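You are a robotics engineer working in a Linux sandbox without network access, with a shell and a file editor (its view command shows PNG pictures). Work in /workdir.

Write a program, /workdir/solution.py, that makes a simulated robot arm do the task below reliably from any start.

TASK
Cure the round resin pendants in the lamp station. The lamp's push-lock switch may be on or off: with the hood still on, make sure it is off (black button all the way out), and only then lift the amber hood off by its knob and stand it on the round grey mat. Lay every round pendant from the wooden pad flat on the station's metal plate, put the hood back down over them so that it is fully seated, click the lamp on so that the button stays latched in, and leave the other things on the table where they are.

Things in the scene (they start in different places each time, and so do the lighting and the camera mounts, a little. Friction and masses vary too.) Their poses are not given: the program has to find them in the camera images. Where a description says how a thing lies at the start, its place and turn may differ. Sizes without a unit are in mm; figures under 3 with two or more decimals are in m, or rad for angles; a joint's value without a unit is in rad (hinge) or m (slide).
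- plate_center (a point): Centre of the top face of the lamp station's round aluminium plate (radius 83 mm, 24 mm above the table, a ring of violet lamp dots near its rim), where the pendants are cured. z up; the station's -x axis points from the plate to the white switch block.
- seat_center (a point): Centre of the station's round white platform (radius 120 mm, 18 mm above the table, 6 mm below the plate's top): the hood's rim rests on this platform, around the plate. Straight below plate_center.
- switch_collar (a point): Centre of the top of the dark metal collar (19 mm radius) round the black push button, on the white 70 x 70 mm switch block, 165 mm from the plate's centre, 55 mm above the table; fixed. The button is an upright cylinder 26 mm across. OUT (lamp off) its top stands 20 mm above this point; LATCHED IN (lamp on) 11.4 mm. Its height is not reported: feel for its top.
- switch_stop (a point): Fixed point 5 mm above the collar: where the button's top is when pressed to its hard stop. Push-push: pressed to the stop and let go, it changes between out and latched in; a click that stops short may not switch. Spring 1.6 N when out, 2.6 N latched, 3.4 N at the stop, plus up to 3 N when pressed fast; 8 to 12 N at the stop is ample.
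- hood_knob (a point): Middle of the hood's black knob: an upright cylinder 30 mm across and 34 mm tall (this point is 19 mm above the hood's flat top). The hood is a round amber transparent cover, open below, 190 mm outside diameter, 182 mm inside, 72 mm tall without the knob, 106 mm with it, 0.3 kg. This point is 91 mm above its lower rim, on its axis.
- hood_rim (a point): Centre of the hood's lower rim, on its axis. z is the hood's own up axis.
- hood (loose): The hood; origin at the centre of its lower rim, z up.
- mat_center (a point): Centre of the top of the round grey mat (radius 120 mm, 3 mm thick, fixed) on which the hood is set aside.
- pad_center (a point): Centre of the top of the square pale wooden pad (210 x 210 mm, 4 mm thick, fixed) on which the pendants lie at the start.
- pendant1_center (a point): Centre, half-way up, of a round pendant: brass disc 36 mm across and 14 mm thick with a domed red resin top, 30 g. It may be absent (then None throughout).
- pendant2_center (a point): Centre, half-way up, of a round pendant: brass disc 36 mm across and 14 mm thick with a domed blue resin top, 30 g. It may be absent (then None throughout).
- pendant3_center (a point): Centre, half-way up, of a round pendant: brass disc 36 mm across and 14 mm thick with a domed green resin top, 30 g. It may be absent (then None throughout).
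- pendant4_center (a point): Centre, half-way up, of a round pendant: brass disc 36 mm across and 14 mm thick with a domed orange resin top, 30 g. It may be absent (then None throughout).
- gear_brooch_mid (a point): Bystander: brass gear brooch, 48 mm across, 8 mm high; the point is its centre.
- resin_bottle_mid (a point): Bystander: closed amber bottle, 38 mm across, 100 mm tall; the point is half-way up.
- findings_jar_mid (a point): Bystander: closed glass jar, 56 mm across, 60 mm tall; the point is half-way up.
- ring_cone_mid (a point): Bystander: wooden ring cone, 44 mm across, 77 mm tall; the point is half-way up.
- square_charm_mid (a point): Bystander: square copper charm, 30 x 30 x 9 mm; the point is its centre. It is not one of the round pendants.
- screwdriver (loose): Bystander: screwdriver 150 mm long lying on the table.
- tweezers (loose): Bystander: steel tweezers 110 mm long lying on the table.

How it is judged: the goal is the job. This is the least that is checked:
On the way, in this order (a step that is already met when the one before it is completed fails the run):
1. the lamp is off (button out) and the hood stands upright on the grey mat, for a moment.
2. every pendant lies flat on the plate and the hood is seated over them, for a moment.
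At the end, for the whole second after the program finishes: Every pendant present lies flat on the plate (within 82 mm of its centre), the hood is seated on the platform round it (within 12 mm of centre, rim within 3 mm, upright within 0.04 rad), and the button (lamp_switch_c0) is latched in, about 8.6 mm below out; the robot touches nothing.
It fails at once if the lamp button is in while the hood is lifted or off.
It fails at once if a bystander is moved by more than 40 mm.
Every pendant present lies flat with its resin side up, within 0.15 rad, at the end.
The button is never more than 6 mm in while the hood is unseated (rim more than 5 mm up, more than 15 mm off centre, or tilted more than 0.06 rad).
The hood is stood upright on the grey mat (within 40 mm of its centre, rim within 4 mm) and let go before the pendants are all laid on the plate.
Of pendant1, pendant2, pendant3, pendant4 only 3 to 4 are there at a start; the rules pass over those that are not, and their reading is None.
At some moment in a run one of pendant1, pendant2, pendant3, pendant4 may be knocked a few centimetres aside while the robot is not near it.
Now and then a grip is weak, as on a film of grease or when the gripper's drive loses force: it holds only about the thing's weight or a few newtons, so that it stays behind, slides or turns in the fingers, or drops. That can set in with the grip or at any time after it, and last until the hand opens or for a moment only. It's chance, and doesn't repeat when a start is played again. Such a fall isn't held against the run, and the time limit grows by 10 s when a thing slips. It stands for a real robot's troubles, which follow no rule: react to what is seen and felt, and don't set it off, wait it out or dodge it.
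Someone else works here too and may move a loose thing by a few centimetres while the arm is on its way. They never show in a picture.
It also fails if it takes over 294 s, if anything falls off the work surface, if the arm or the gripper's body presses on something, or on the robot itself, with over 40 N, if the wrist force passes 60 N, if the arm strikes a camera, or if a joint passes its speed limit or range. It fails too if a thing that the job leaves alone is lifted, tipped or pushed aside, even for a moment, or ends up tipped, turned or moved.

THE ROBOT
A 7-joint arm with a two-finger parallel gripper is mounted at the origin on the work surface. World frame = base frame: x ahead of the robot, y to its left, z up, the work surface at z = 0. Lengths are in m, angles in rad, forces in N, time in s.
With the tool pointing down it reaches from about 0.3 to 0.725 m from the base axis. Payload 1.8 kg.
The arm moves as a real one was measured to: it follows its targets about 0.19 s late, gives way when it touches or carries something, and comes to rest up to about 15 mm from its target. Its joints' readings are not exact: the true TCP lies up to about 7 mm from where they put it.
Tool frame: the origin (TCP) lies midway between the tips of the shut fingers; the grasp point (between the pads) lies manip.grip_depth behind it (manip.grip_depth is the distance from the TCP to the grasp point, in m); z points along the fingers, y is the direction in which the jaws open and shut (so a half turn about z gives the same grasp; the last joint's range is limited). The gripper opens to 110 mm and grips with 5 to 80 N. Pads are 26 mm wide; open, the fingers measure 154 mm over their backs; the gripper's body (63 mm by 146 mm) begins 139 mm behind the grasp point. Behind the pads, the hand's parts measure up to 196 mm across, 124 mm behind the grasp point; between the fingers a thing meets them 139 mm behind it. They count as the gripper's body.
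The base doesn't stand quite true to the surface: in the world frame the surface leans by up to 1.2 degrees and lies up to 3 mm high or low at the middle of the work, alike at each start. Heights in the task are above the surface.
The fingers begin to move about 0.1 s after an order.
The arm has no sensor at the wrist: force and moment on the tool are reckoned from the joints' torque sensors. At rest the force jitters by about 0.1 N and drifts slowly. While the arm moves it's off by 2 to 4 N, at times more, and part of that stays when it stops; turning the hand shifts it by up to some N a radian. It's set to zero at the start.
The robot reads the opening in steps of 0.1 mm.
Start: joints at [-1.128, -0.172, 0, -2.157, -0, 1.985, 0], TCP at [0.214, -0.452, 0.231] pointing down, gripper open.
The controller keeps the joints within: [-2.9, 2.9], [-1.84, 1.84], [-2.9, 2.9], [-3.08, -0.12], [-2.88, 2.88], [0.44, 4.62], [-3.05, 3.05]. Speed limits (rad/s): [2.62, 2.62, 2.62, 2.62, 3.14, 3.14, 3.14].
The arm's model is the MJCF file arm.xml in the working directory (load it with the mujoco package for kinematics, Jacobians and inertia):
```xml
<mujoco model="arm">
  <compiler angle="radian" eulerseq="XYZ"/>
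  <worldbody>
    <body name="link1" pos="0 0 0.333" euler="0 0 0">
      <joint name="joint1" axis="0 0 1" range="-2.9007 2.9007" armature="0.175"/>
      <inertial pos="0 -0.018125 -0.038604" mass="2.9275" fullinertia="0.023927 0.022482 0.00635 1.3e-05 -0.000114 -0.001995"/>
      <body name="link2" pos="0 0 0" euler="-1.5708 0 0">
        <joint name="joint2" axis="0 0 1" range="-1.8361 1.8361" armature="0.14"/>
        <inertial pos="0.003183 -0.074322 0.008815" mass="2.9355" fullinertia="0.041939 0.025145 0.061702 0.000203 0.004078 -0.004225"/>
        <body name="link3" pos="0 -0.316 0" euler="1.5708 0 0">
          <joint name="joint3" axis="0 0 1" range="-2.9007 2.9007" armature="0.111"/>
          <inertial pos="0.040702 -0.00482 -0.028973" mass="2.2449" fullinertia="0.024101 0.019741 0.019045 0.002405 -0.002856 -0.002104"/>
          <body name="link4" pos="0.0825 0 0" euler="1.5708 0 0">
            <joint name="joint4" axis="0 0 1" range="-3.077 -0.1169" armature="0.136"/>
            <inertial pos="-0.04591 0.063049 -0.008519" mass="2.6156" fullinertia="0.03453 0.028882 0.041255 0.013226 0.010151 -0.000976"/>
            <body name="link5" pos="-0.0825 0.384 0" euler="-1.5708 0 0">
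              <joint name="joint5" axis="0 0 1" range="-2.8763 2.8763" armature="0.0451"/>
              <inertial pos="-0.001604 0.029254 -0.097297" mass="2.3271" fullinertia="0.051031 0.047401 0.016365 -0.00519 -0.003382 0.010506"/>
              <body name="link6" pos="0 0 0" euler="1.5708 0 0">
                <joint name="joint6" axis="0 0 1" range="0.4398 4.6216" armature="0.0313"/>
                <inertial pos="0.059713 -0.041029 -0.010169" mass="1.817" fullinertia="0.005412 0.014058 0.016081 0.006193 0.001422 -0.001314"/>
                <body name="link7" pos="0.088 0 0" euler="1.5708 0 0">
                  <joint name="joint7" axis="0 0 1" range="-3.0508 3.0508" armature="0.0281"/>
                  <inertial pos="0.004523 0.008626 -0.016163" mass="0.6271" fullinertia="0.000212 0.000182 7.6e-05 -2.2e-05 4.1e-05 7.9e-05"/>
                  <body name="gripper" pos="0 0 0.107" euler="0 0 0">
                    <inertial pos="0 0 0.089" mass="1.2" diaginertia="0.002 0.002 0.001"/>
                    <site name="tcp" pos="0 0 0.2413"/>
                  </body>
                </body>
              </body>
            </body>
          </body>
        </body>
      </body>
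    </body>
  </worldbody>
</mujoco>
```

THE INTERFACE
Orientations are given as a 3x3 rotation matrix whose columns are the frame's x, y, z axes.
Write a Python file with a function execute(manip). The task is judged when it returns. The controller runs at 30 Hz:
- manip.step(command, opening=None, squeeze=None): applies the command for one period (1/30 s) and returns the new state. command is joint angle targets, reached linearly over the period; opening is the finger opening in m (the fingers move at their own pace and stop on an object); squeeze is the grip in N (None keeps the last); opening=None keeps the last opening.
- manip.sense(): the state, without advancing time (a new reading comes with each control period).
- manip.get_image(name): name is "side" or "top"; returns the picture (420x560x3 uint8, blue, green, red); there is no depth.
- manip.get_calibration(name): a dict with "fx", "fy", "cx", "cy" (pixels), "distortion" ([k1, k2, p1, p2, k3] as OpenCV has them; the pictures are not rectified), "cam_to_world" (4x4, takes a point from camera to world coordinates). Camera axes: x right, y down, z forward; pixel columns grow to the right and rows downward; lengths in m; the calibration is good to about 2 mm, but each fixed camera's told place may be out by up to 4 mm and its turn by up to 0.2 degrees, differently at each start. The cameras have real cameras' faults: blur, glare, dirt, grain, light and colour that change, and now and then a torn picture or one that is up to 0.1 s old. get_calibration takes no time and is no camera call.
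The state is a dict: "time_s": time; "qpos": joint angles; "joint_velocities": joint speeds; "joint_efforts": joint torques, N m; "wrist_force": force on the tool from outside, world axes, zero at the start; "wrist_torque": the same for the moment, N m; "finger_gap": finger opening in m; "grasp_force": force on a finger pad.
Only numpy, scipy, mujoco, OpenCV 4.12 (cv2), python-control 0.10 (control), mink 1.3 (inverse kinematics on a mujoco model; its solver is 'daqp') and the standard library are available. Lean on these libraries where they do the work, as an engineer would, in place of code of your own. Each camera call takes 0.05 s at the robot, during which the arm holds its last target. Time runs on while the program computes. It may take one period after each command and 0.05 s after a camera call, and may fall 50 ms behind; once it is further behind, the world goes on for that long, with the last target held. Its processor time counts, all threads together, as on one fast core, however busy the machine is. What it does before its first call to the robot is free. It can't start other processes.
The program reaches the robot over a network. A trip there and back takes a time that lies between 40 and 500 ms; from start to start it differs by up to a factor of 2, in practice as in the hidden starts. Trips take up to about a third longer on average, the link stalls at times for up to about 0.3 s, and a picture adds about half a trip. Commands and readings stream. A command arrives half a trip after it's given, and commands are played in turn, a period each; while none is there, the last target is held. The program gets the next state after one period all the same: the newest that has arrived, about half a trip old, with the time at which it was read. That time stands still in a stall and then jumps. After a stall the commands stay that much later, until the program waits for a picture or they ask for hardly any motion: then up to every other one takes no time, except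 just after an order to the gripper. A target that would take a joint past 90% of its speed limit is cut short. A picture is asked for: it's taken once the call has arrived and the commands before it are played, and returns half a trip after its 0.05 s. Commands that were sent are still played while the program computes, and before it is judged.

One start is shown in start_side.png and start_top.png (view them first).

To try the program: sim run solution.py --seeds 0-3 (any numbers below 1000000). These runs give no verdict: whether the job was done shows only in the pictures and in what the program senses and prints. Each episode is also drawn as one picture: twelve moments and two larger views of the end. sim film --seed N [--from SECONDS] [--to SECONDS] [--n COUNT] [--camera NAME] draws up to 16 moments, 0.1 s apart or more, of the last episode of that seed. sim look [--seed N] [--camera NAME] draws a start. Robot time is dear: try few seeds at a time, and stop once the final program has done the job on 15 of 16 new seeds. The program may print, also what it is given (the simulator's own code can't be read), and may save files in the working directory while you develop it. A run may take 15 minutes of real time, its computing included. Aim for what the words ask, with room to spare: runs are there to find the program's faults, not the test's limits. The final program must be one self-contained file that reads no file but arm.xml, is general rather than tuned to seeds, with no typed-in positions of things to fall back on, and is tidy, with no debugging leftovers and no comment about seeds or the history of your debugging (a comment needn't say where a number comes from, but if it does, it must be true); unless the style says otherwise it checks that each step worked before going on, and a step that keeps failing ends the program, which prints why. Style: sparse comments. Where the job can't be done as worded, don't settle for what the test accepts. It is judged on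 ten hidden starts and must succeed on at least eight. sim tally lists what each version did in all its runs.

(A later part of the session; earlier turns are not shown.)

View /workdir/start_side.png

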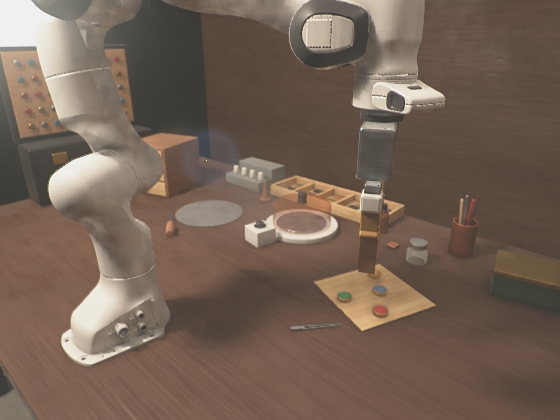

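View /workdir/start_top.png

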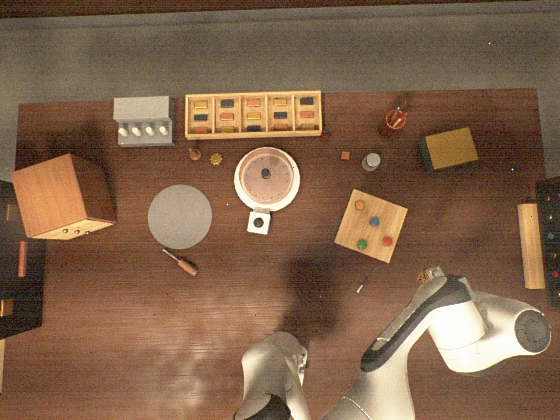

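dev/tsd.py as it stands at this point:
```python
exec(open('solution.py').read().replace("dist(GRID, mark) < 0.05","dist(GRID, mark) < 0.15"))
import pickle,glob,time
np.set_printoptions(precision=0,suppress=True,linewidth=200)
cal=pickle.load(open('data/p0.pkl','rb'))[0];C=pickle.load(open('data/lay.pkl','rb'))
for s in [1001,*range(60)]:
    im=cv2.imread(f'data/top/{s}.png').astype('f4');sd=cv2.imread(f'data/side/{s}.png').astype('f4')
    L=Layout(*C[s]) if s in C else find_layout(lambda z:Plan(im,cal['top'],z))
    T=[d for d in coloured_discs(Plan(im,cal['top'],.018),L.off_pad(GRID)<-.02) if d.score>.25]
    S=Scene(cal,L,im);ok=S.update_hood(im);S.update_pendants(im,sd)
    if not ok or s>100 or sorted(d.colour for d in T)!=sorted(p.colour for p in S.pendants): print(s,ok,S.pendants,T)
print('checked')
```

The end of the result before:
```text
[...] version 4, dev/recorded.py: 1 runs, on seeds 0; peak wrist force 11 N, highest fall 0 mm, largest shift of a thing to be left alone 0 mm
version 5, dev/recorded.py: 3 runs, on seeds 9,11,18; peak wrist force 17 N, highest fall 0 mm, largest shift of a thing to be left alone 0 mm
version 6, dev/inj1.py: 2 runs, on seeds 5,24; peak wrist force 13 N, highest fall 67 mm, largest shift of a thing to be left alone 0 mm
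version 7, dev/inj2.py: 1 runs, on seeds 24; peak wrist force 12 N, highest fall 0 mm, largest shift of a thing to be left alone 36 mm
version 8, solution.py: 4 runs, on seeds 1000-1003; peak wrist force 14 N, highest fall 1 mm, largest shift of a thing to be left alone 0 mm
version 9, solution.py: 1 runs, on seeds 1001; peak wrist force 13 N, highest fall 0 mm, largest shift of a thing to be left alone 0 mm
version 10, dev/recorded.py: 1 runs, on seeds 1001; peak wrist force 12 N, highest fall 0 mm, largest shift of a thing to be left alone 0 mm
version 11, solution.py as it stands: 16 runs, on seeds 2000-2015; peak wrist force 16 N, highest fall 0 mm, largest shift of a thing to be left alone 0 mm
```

```bash
cd /workdir && sed -n 900,991p solution.py; ls data/top | wc -l; python3 -c "
import pickle
l=pickle.load(open('data/lay.pkl','rb'));print(type(l),len(l))
" 2>&1 | tail -2; cat dev/tsd.py | head -20
```

```text
        if floor is None:
            return False
        arm.move(arm.at_height(floor + 0.0015))
        return arm.close_on(PENDANT_D, 15)

    def lay_pendant(self, pendant):
        """Carry the held pendant low, so that a fall is short. If it lands high on something, try another place."""
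        arm, blocked, heights = self.arm, [], []
        while True:
            start, yaw = self.tool_xy(), arm.target[3]
            goal, goal_yaw = self.plan_place(pendant, blocked)
            via = detour(start, goal, room(self.scene.clutter | self.scene.tall_things()), 0.05)
            z = PENDANT_CARRY_Z + np.clip(arm.pose[2] - self.offset[2] - self.layout.ground(start), 0, 0.012)
            arm.move(arm.at_height(z + self.offset[2]), speed=0.12, carrying=True)
            arm.move(self.pose(via, z, (yaw + goal_yaw) / 2), self.pose(goal, PENDANT_CARRY_Z, goal_yaw),
                     speed=0.2, carrying=True)
            arm.settle(0.002)
            high = arm.set_down(PLATE_Z - 0.02, 3.0) - PLATE_Z - self.offset[2]
            # The same height at two places means that the pendant hangs low in the fingers.
            if high < 0.009 or len(blocked) == 2 or any(abs(high - h) < 0.002 for h in heights):
                return goal
            self.say(f"the {pendant.colour} pendant stopped {high * 1000:.0f} mm above the plate; trying elsewhere")
            blocked.append(goal)
            heights.append(high)

    def move_pendant(self, pendant):
        arm = self.arm
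        try:
            if self.pick_pendant(pendant):
                pendant.xy = self.lay_pendant(pendant)
            else:
                self.say(f"missed the {pendant.colour} pendant")
        except Slip as slip:
            self.say(f"the {pendant.colour} pendant slipped from the fingers")
            pendant.xy, self.had_fall = slip.pose[:2] - self.offset[:2], True
        if arm.gap > PENDANT_D / 2:
            arm.open(RELEASE_OPENING)
        arm.move(arm.at_height(arm.target[2] + 0.025), speed=0.1)

    def pendants_to_plate(self):
        scene, seat, moves, doubts = self.scene, self.layout.seat, 0, 0
        while True:
            if scene.astray():
                moves += 1
                if moves > scene.count + TRIES:
                    raise Failure("the pendants could not all be laid on the plate")
                # Hemmed-in pendants last, else the nearest first, so that none is carried over another.
                self.move_pendant(min(scene.astray(), key=lambda p: (self.plan_pick(p)[0] < 0.004, dist(p.xy, seat))))
                self.look()
                continue
            if len(scene.pendants) < scene.count:
                doubt = f"only {len(scene.pendants)} of {scene.count} pendants are to be seen"
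            elif self.had_fall and scene.turned_over():
                doubt = "since a fall, a pendant seems to lie with its brass side up"
            else:
                radii = ", ".join(f"{p.colour} {dist(p.xy, seat) * 1000:.0f}" for p in scene.pendants)
                return self.say(f"every pendant lies on the plate (mm from its centre: {radii})")
            doubts += 1
            if doubts > TRIES:
                raise Failure(doubt)
            self.look(wide=doubts % 2 == 1)

    # ------------------------------------------------------------ all of it

    def run(self):
        self.survey()
        self.seat_aim = self.layout.seat
        self.hood_yaw = (bearing(self.layout.seat) + bearing(self.layout.mat)) / 2
        self.locate_switch()
        self.set_lamp(on=False)
        for _ in range(TRIES):
            if dist(self.scene.hood, self.layout.seat) < HOOD_R + SEAT_R:
                self.hood_to_mat()
            self.pendants_to_plate()
            if self.seat_hood() and not self.scene.astray():
                break
        else:
            raise Failure("the hood could not be seated over the pendants")
        self.go_above(self.layout.switch, COLLAR_Z + BUTTON_OUT + 0.015, self.switch_yaw, 0.0)
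        self.set_lamp(on=True)
        self.look()
        if self.scene.astray() or dist(self.scene.hood, self.layout.seat) > 0.012:
            raise Failure("the hood or a pendant has moved since the hood was seated")
        self.say("done")


def execute(manip):
    job = Job(manip)
    try:
        job.run()
    except Failure as why:
        job.say(f"stopped: {why}")
81
<class 'dict'> 80
exec(open('solution.py').read().replace("dist(GRID, mark) < 0.05","dist(GRID, mark) < 0.15"))
import pickle,glob,time
np.set_printoptions(precision=0,suppress=True,linewidth=200)
cal=pickle.load(open('data/p0.pkl','rb'))[0];C=pickle.load(open('data/lay.pkl','rb'))
for s in [1001,*range(60)]:
    im=cv2.imread(f'data/top/{s}.png').astype('f4');sd=cv2.imread(f'data/side/{s}.png').astype('f4')
    L=Layout(*C[s]) if s in C else find_layout(lambda z:Plan(im,cal['top'],z))
    T=[d for d in coloured_discs(Plan(im,cal['top'],.018),L.off_pad(GRID)<-.02) if d.score>.25]
    S=Scene(cal,L,im);ok=S.update_hood(im);S.update_pendants(im,sd)
    if not ok or s>100 or sorted(d.colour for d in T)!=sorted(p.colour for p in S.pendants): print(s,ok,S.pendants,T)
print('checked')
```

```bash
cd /workdir && cat > dev/tm.py <<'E'
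import sys
exec(open(sys.argv[1]).read())
import pickle
cal=pickle.load(open('data/p0.pkl','rb'))[0];C=pickle.load(open('data/lay.pkl','rb'))
seeds=[int(a) for a in sys.argv[3].split(',')] if len(sys.argv)>3 else range(80)
zoom=3 if len(sys.argv)>3 else 1
tiles=[]
for s in seeds:
    im=cv2.imread(f'data/top/{s}.png').astype('f4');L=Layout(*C[s])
    P=Plan(im,cal['top'],PAD_Z);cl=find_clutter(P,L)
    if 'plan_set_aside' in globals(): goal=plan_set_aside(cl,L.mat)
    else:
        spots=GRID[dist(GRID,L.mat)<.018];free=np.minimum(sample(room(cl),spots),MAT_R+.005);goal=spots[np.argmax(free-.3*dist(spots,L.mat))]
    v=np.clip(P.colour,0,255).astype('u1');n=85
    v=cv2.copyMakeBorder(v,n,n,n,n,0);c=cv2.copyMakeBorder(cl.astype('u1'),n,n,n,n,0)
    i,j=np.round((L.mat-GRID[0,0])/CELL).astype(int)
    v=cv2.resize(v[i:i+2*n,j:j+2*n],None,fx=zoom,fy=zoom,interpolation=cv2.INTER_CUBIC);c=cv2.resize(c[i:i+2*n,j:j+2*n],None,fx=zoom,fy=zoom,interpolation=0)
    cv2.drawContours(v,cv2.findContours(c,cv2.RETR_LIST,cv2.CHAIN_APPROX_NONE)[0],-1,(255,0,255),1)
    g=((goal-L.mat)/CELL+n)*zoom
    cv2.circle(v,(int(g[1]),int(g[0])),int(HOOD_R/CELL*zoom),(0,200,0),1)
    cv2.putText(v,f'{s} {dist(goal,L.mat)*1e3:.0f}',(2,12),0,.45,(0,0,255),1);tiles.append(v)
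w=10 if zoom==1 else 3
while len(tiles)%w: tiles.append(tiles[0]*0)
cv2.imwrite(sys.argv[2],np.vstack([np.hstack(tiles[k:k+w]) for k in range(0,len(tiles),w)]))
E
python3 dev/tm.py solution.py /tmp/m.png
```

View /tmp/m.png

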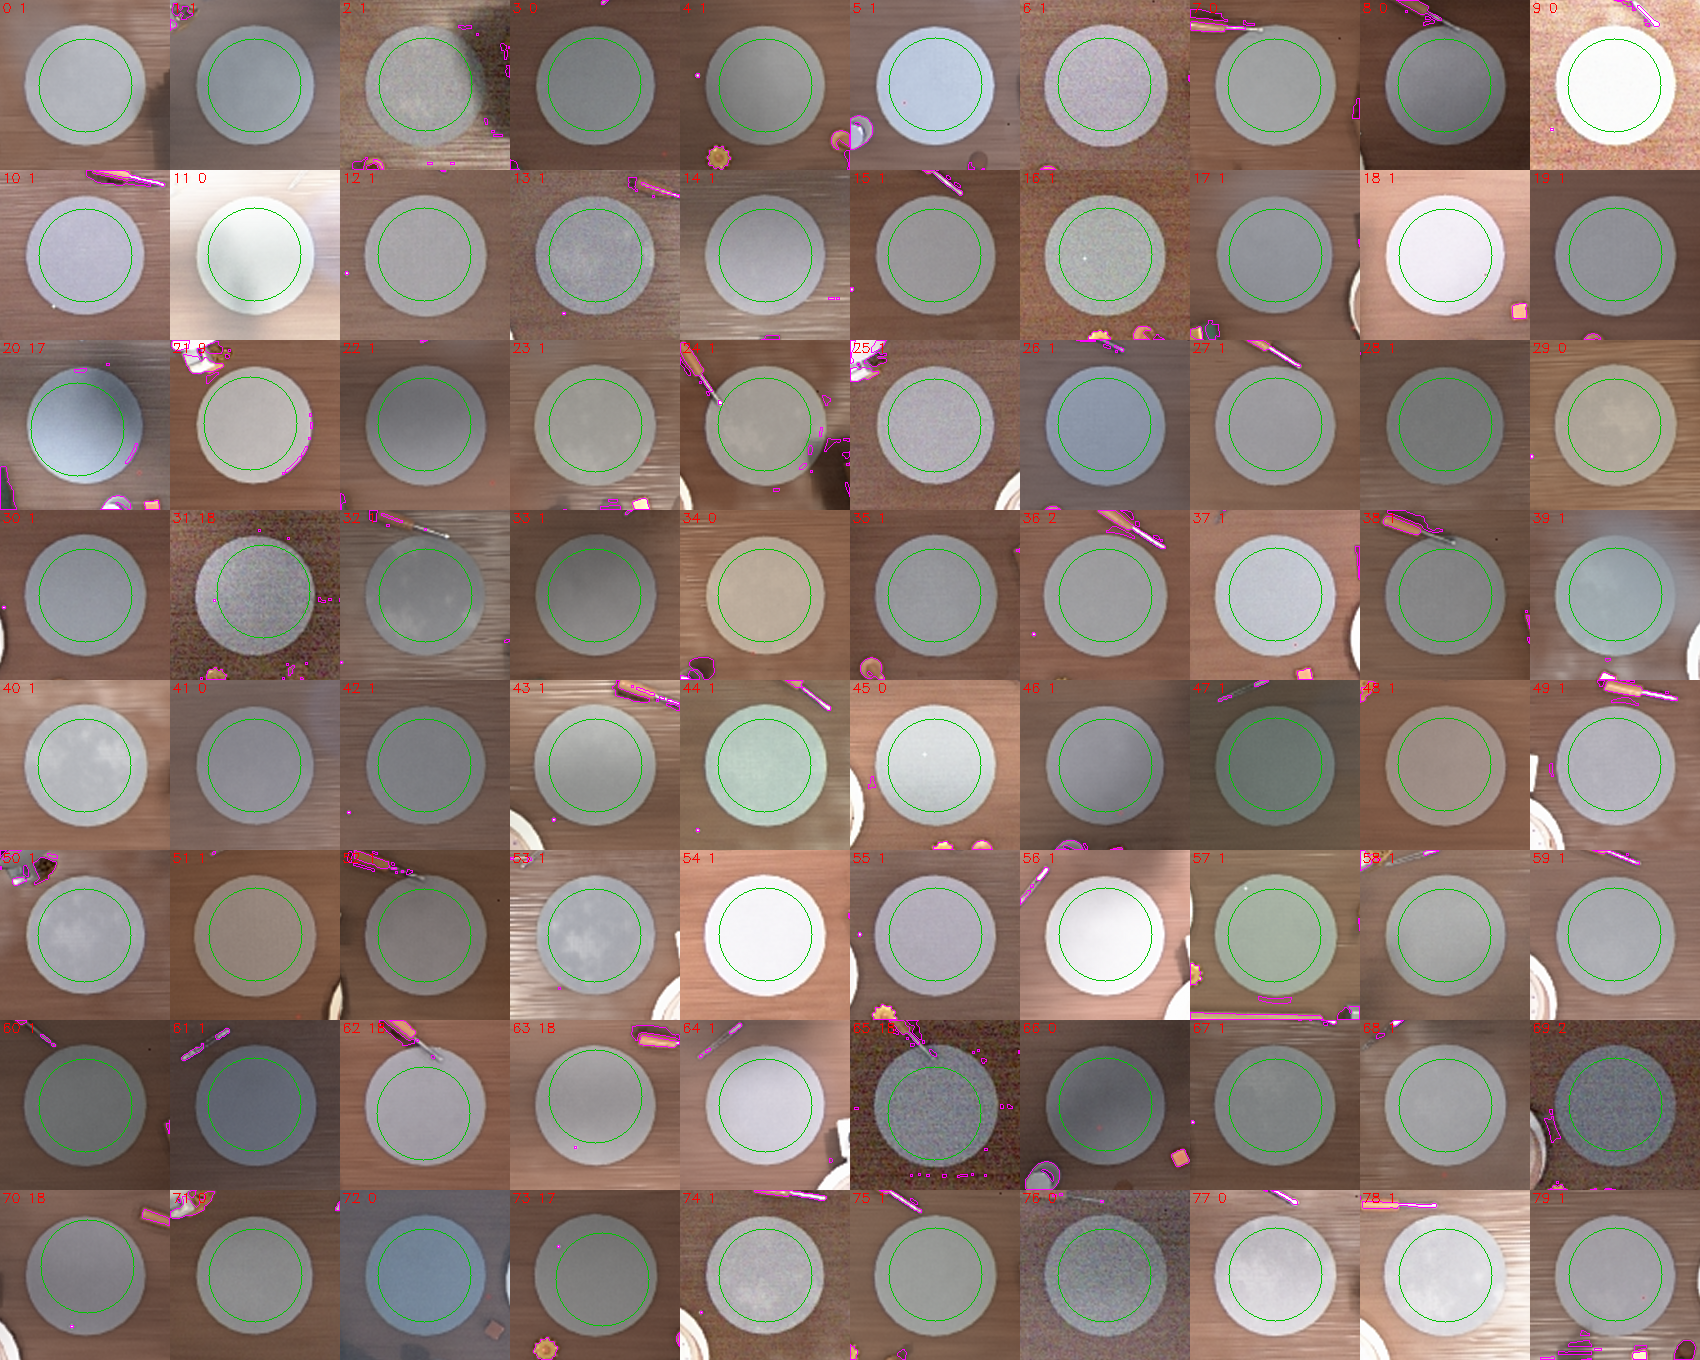

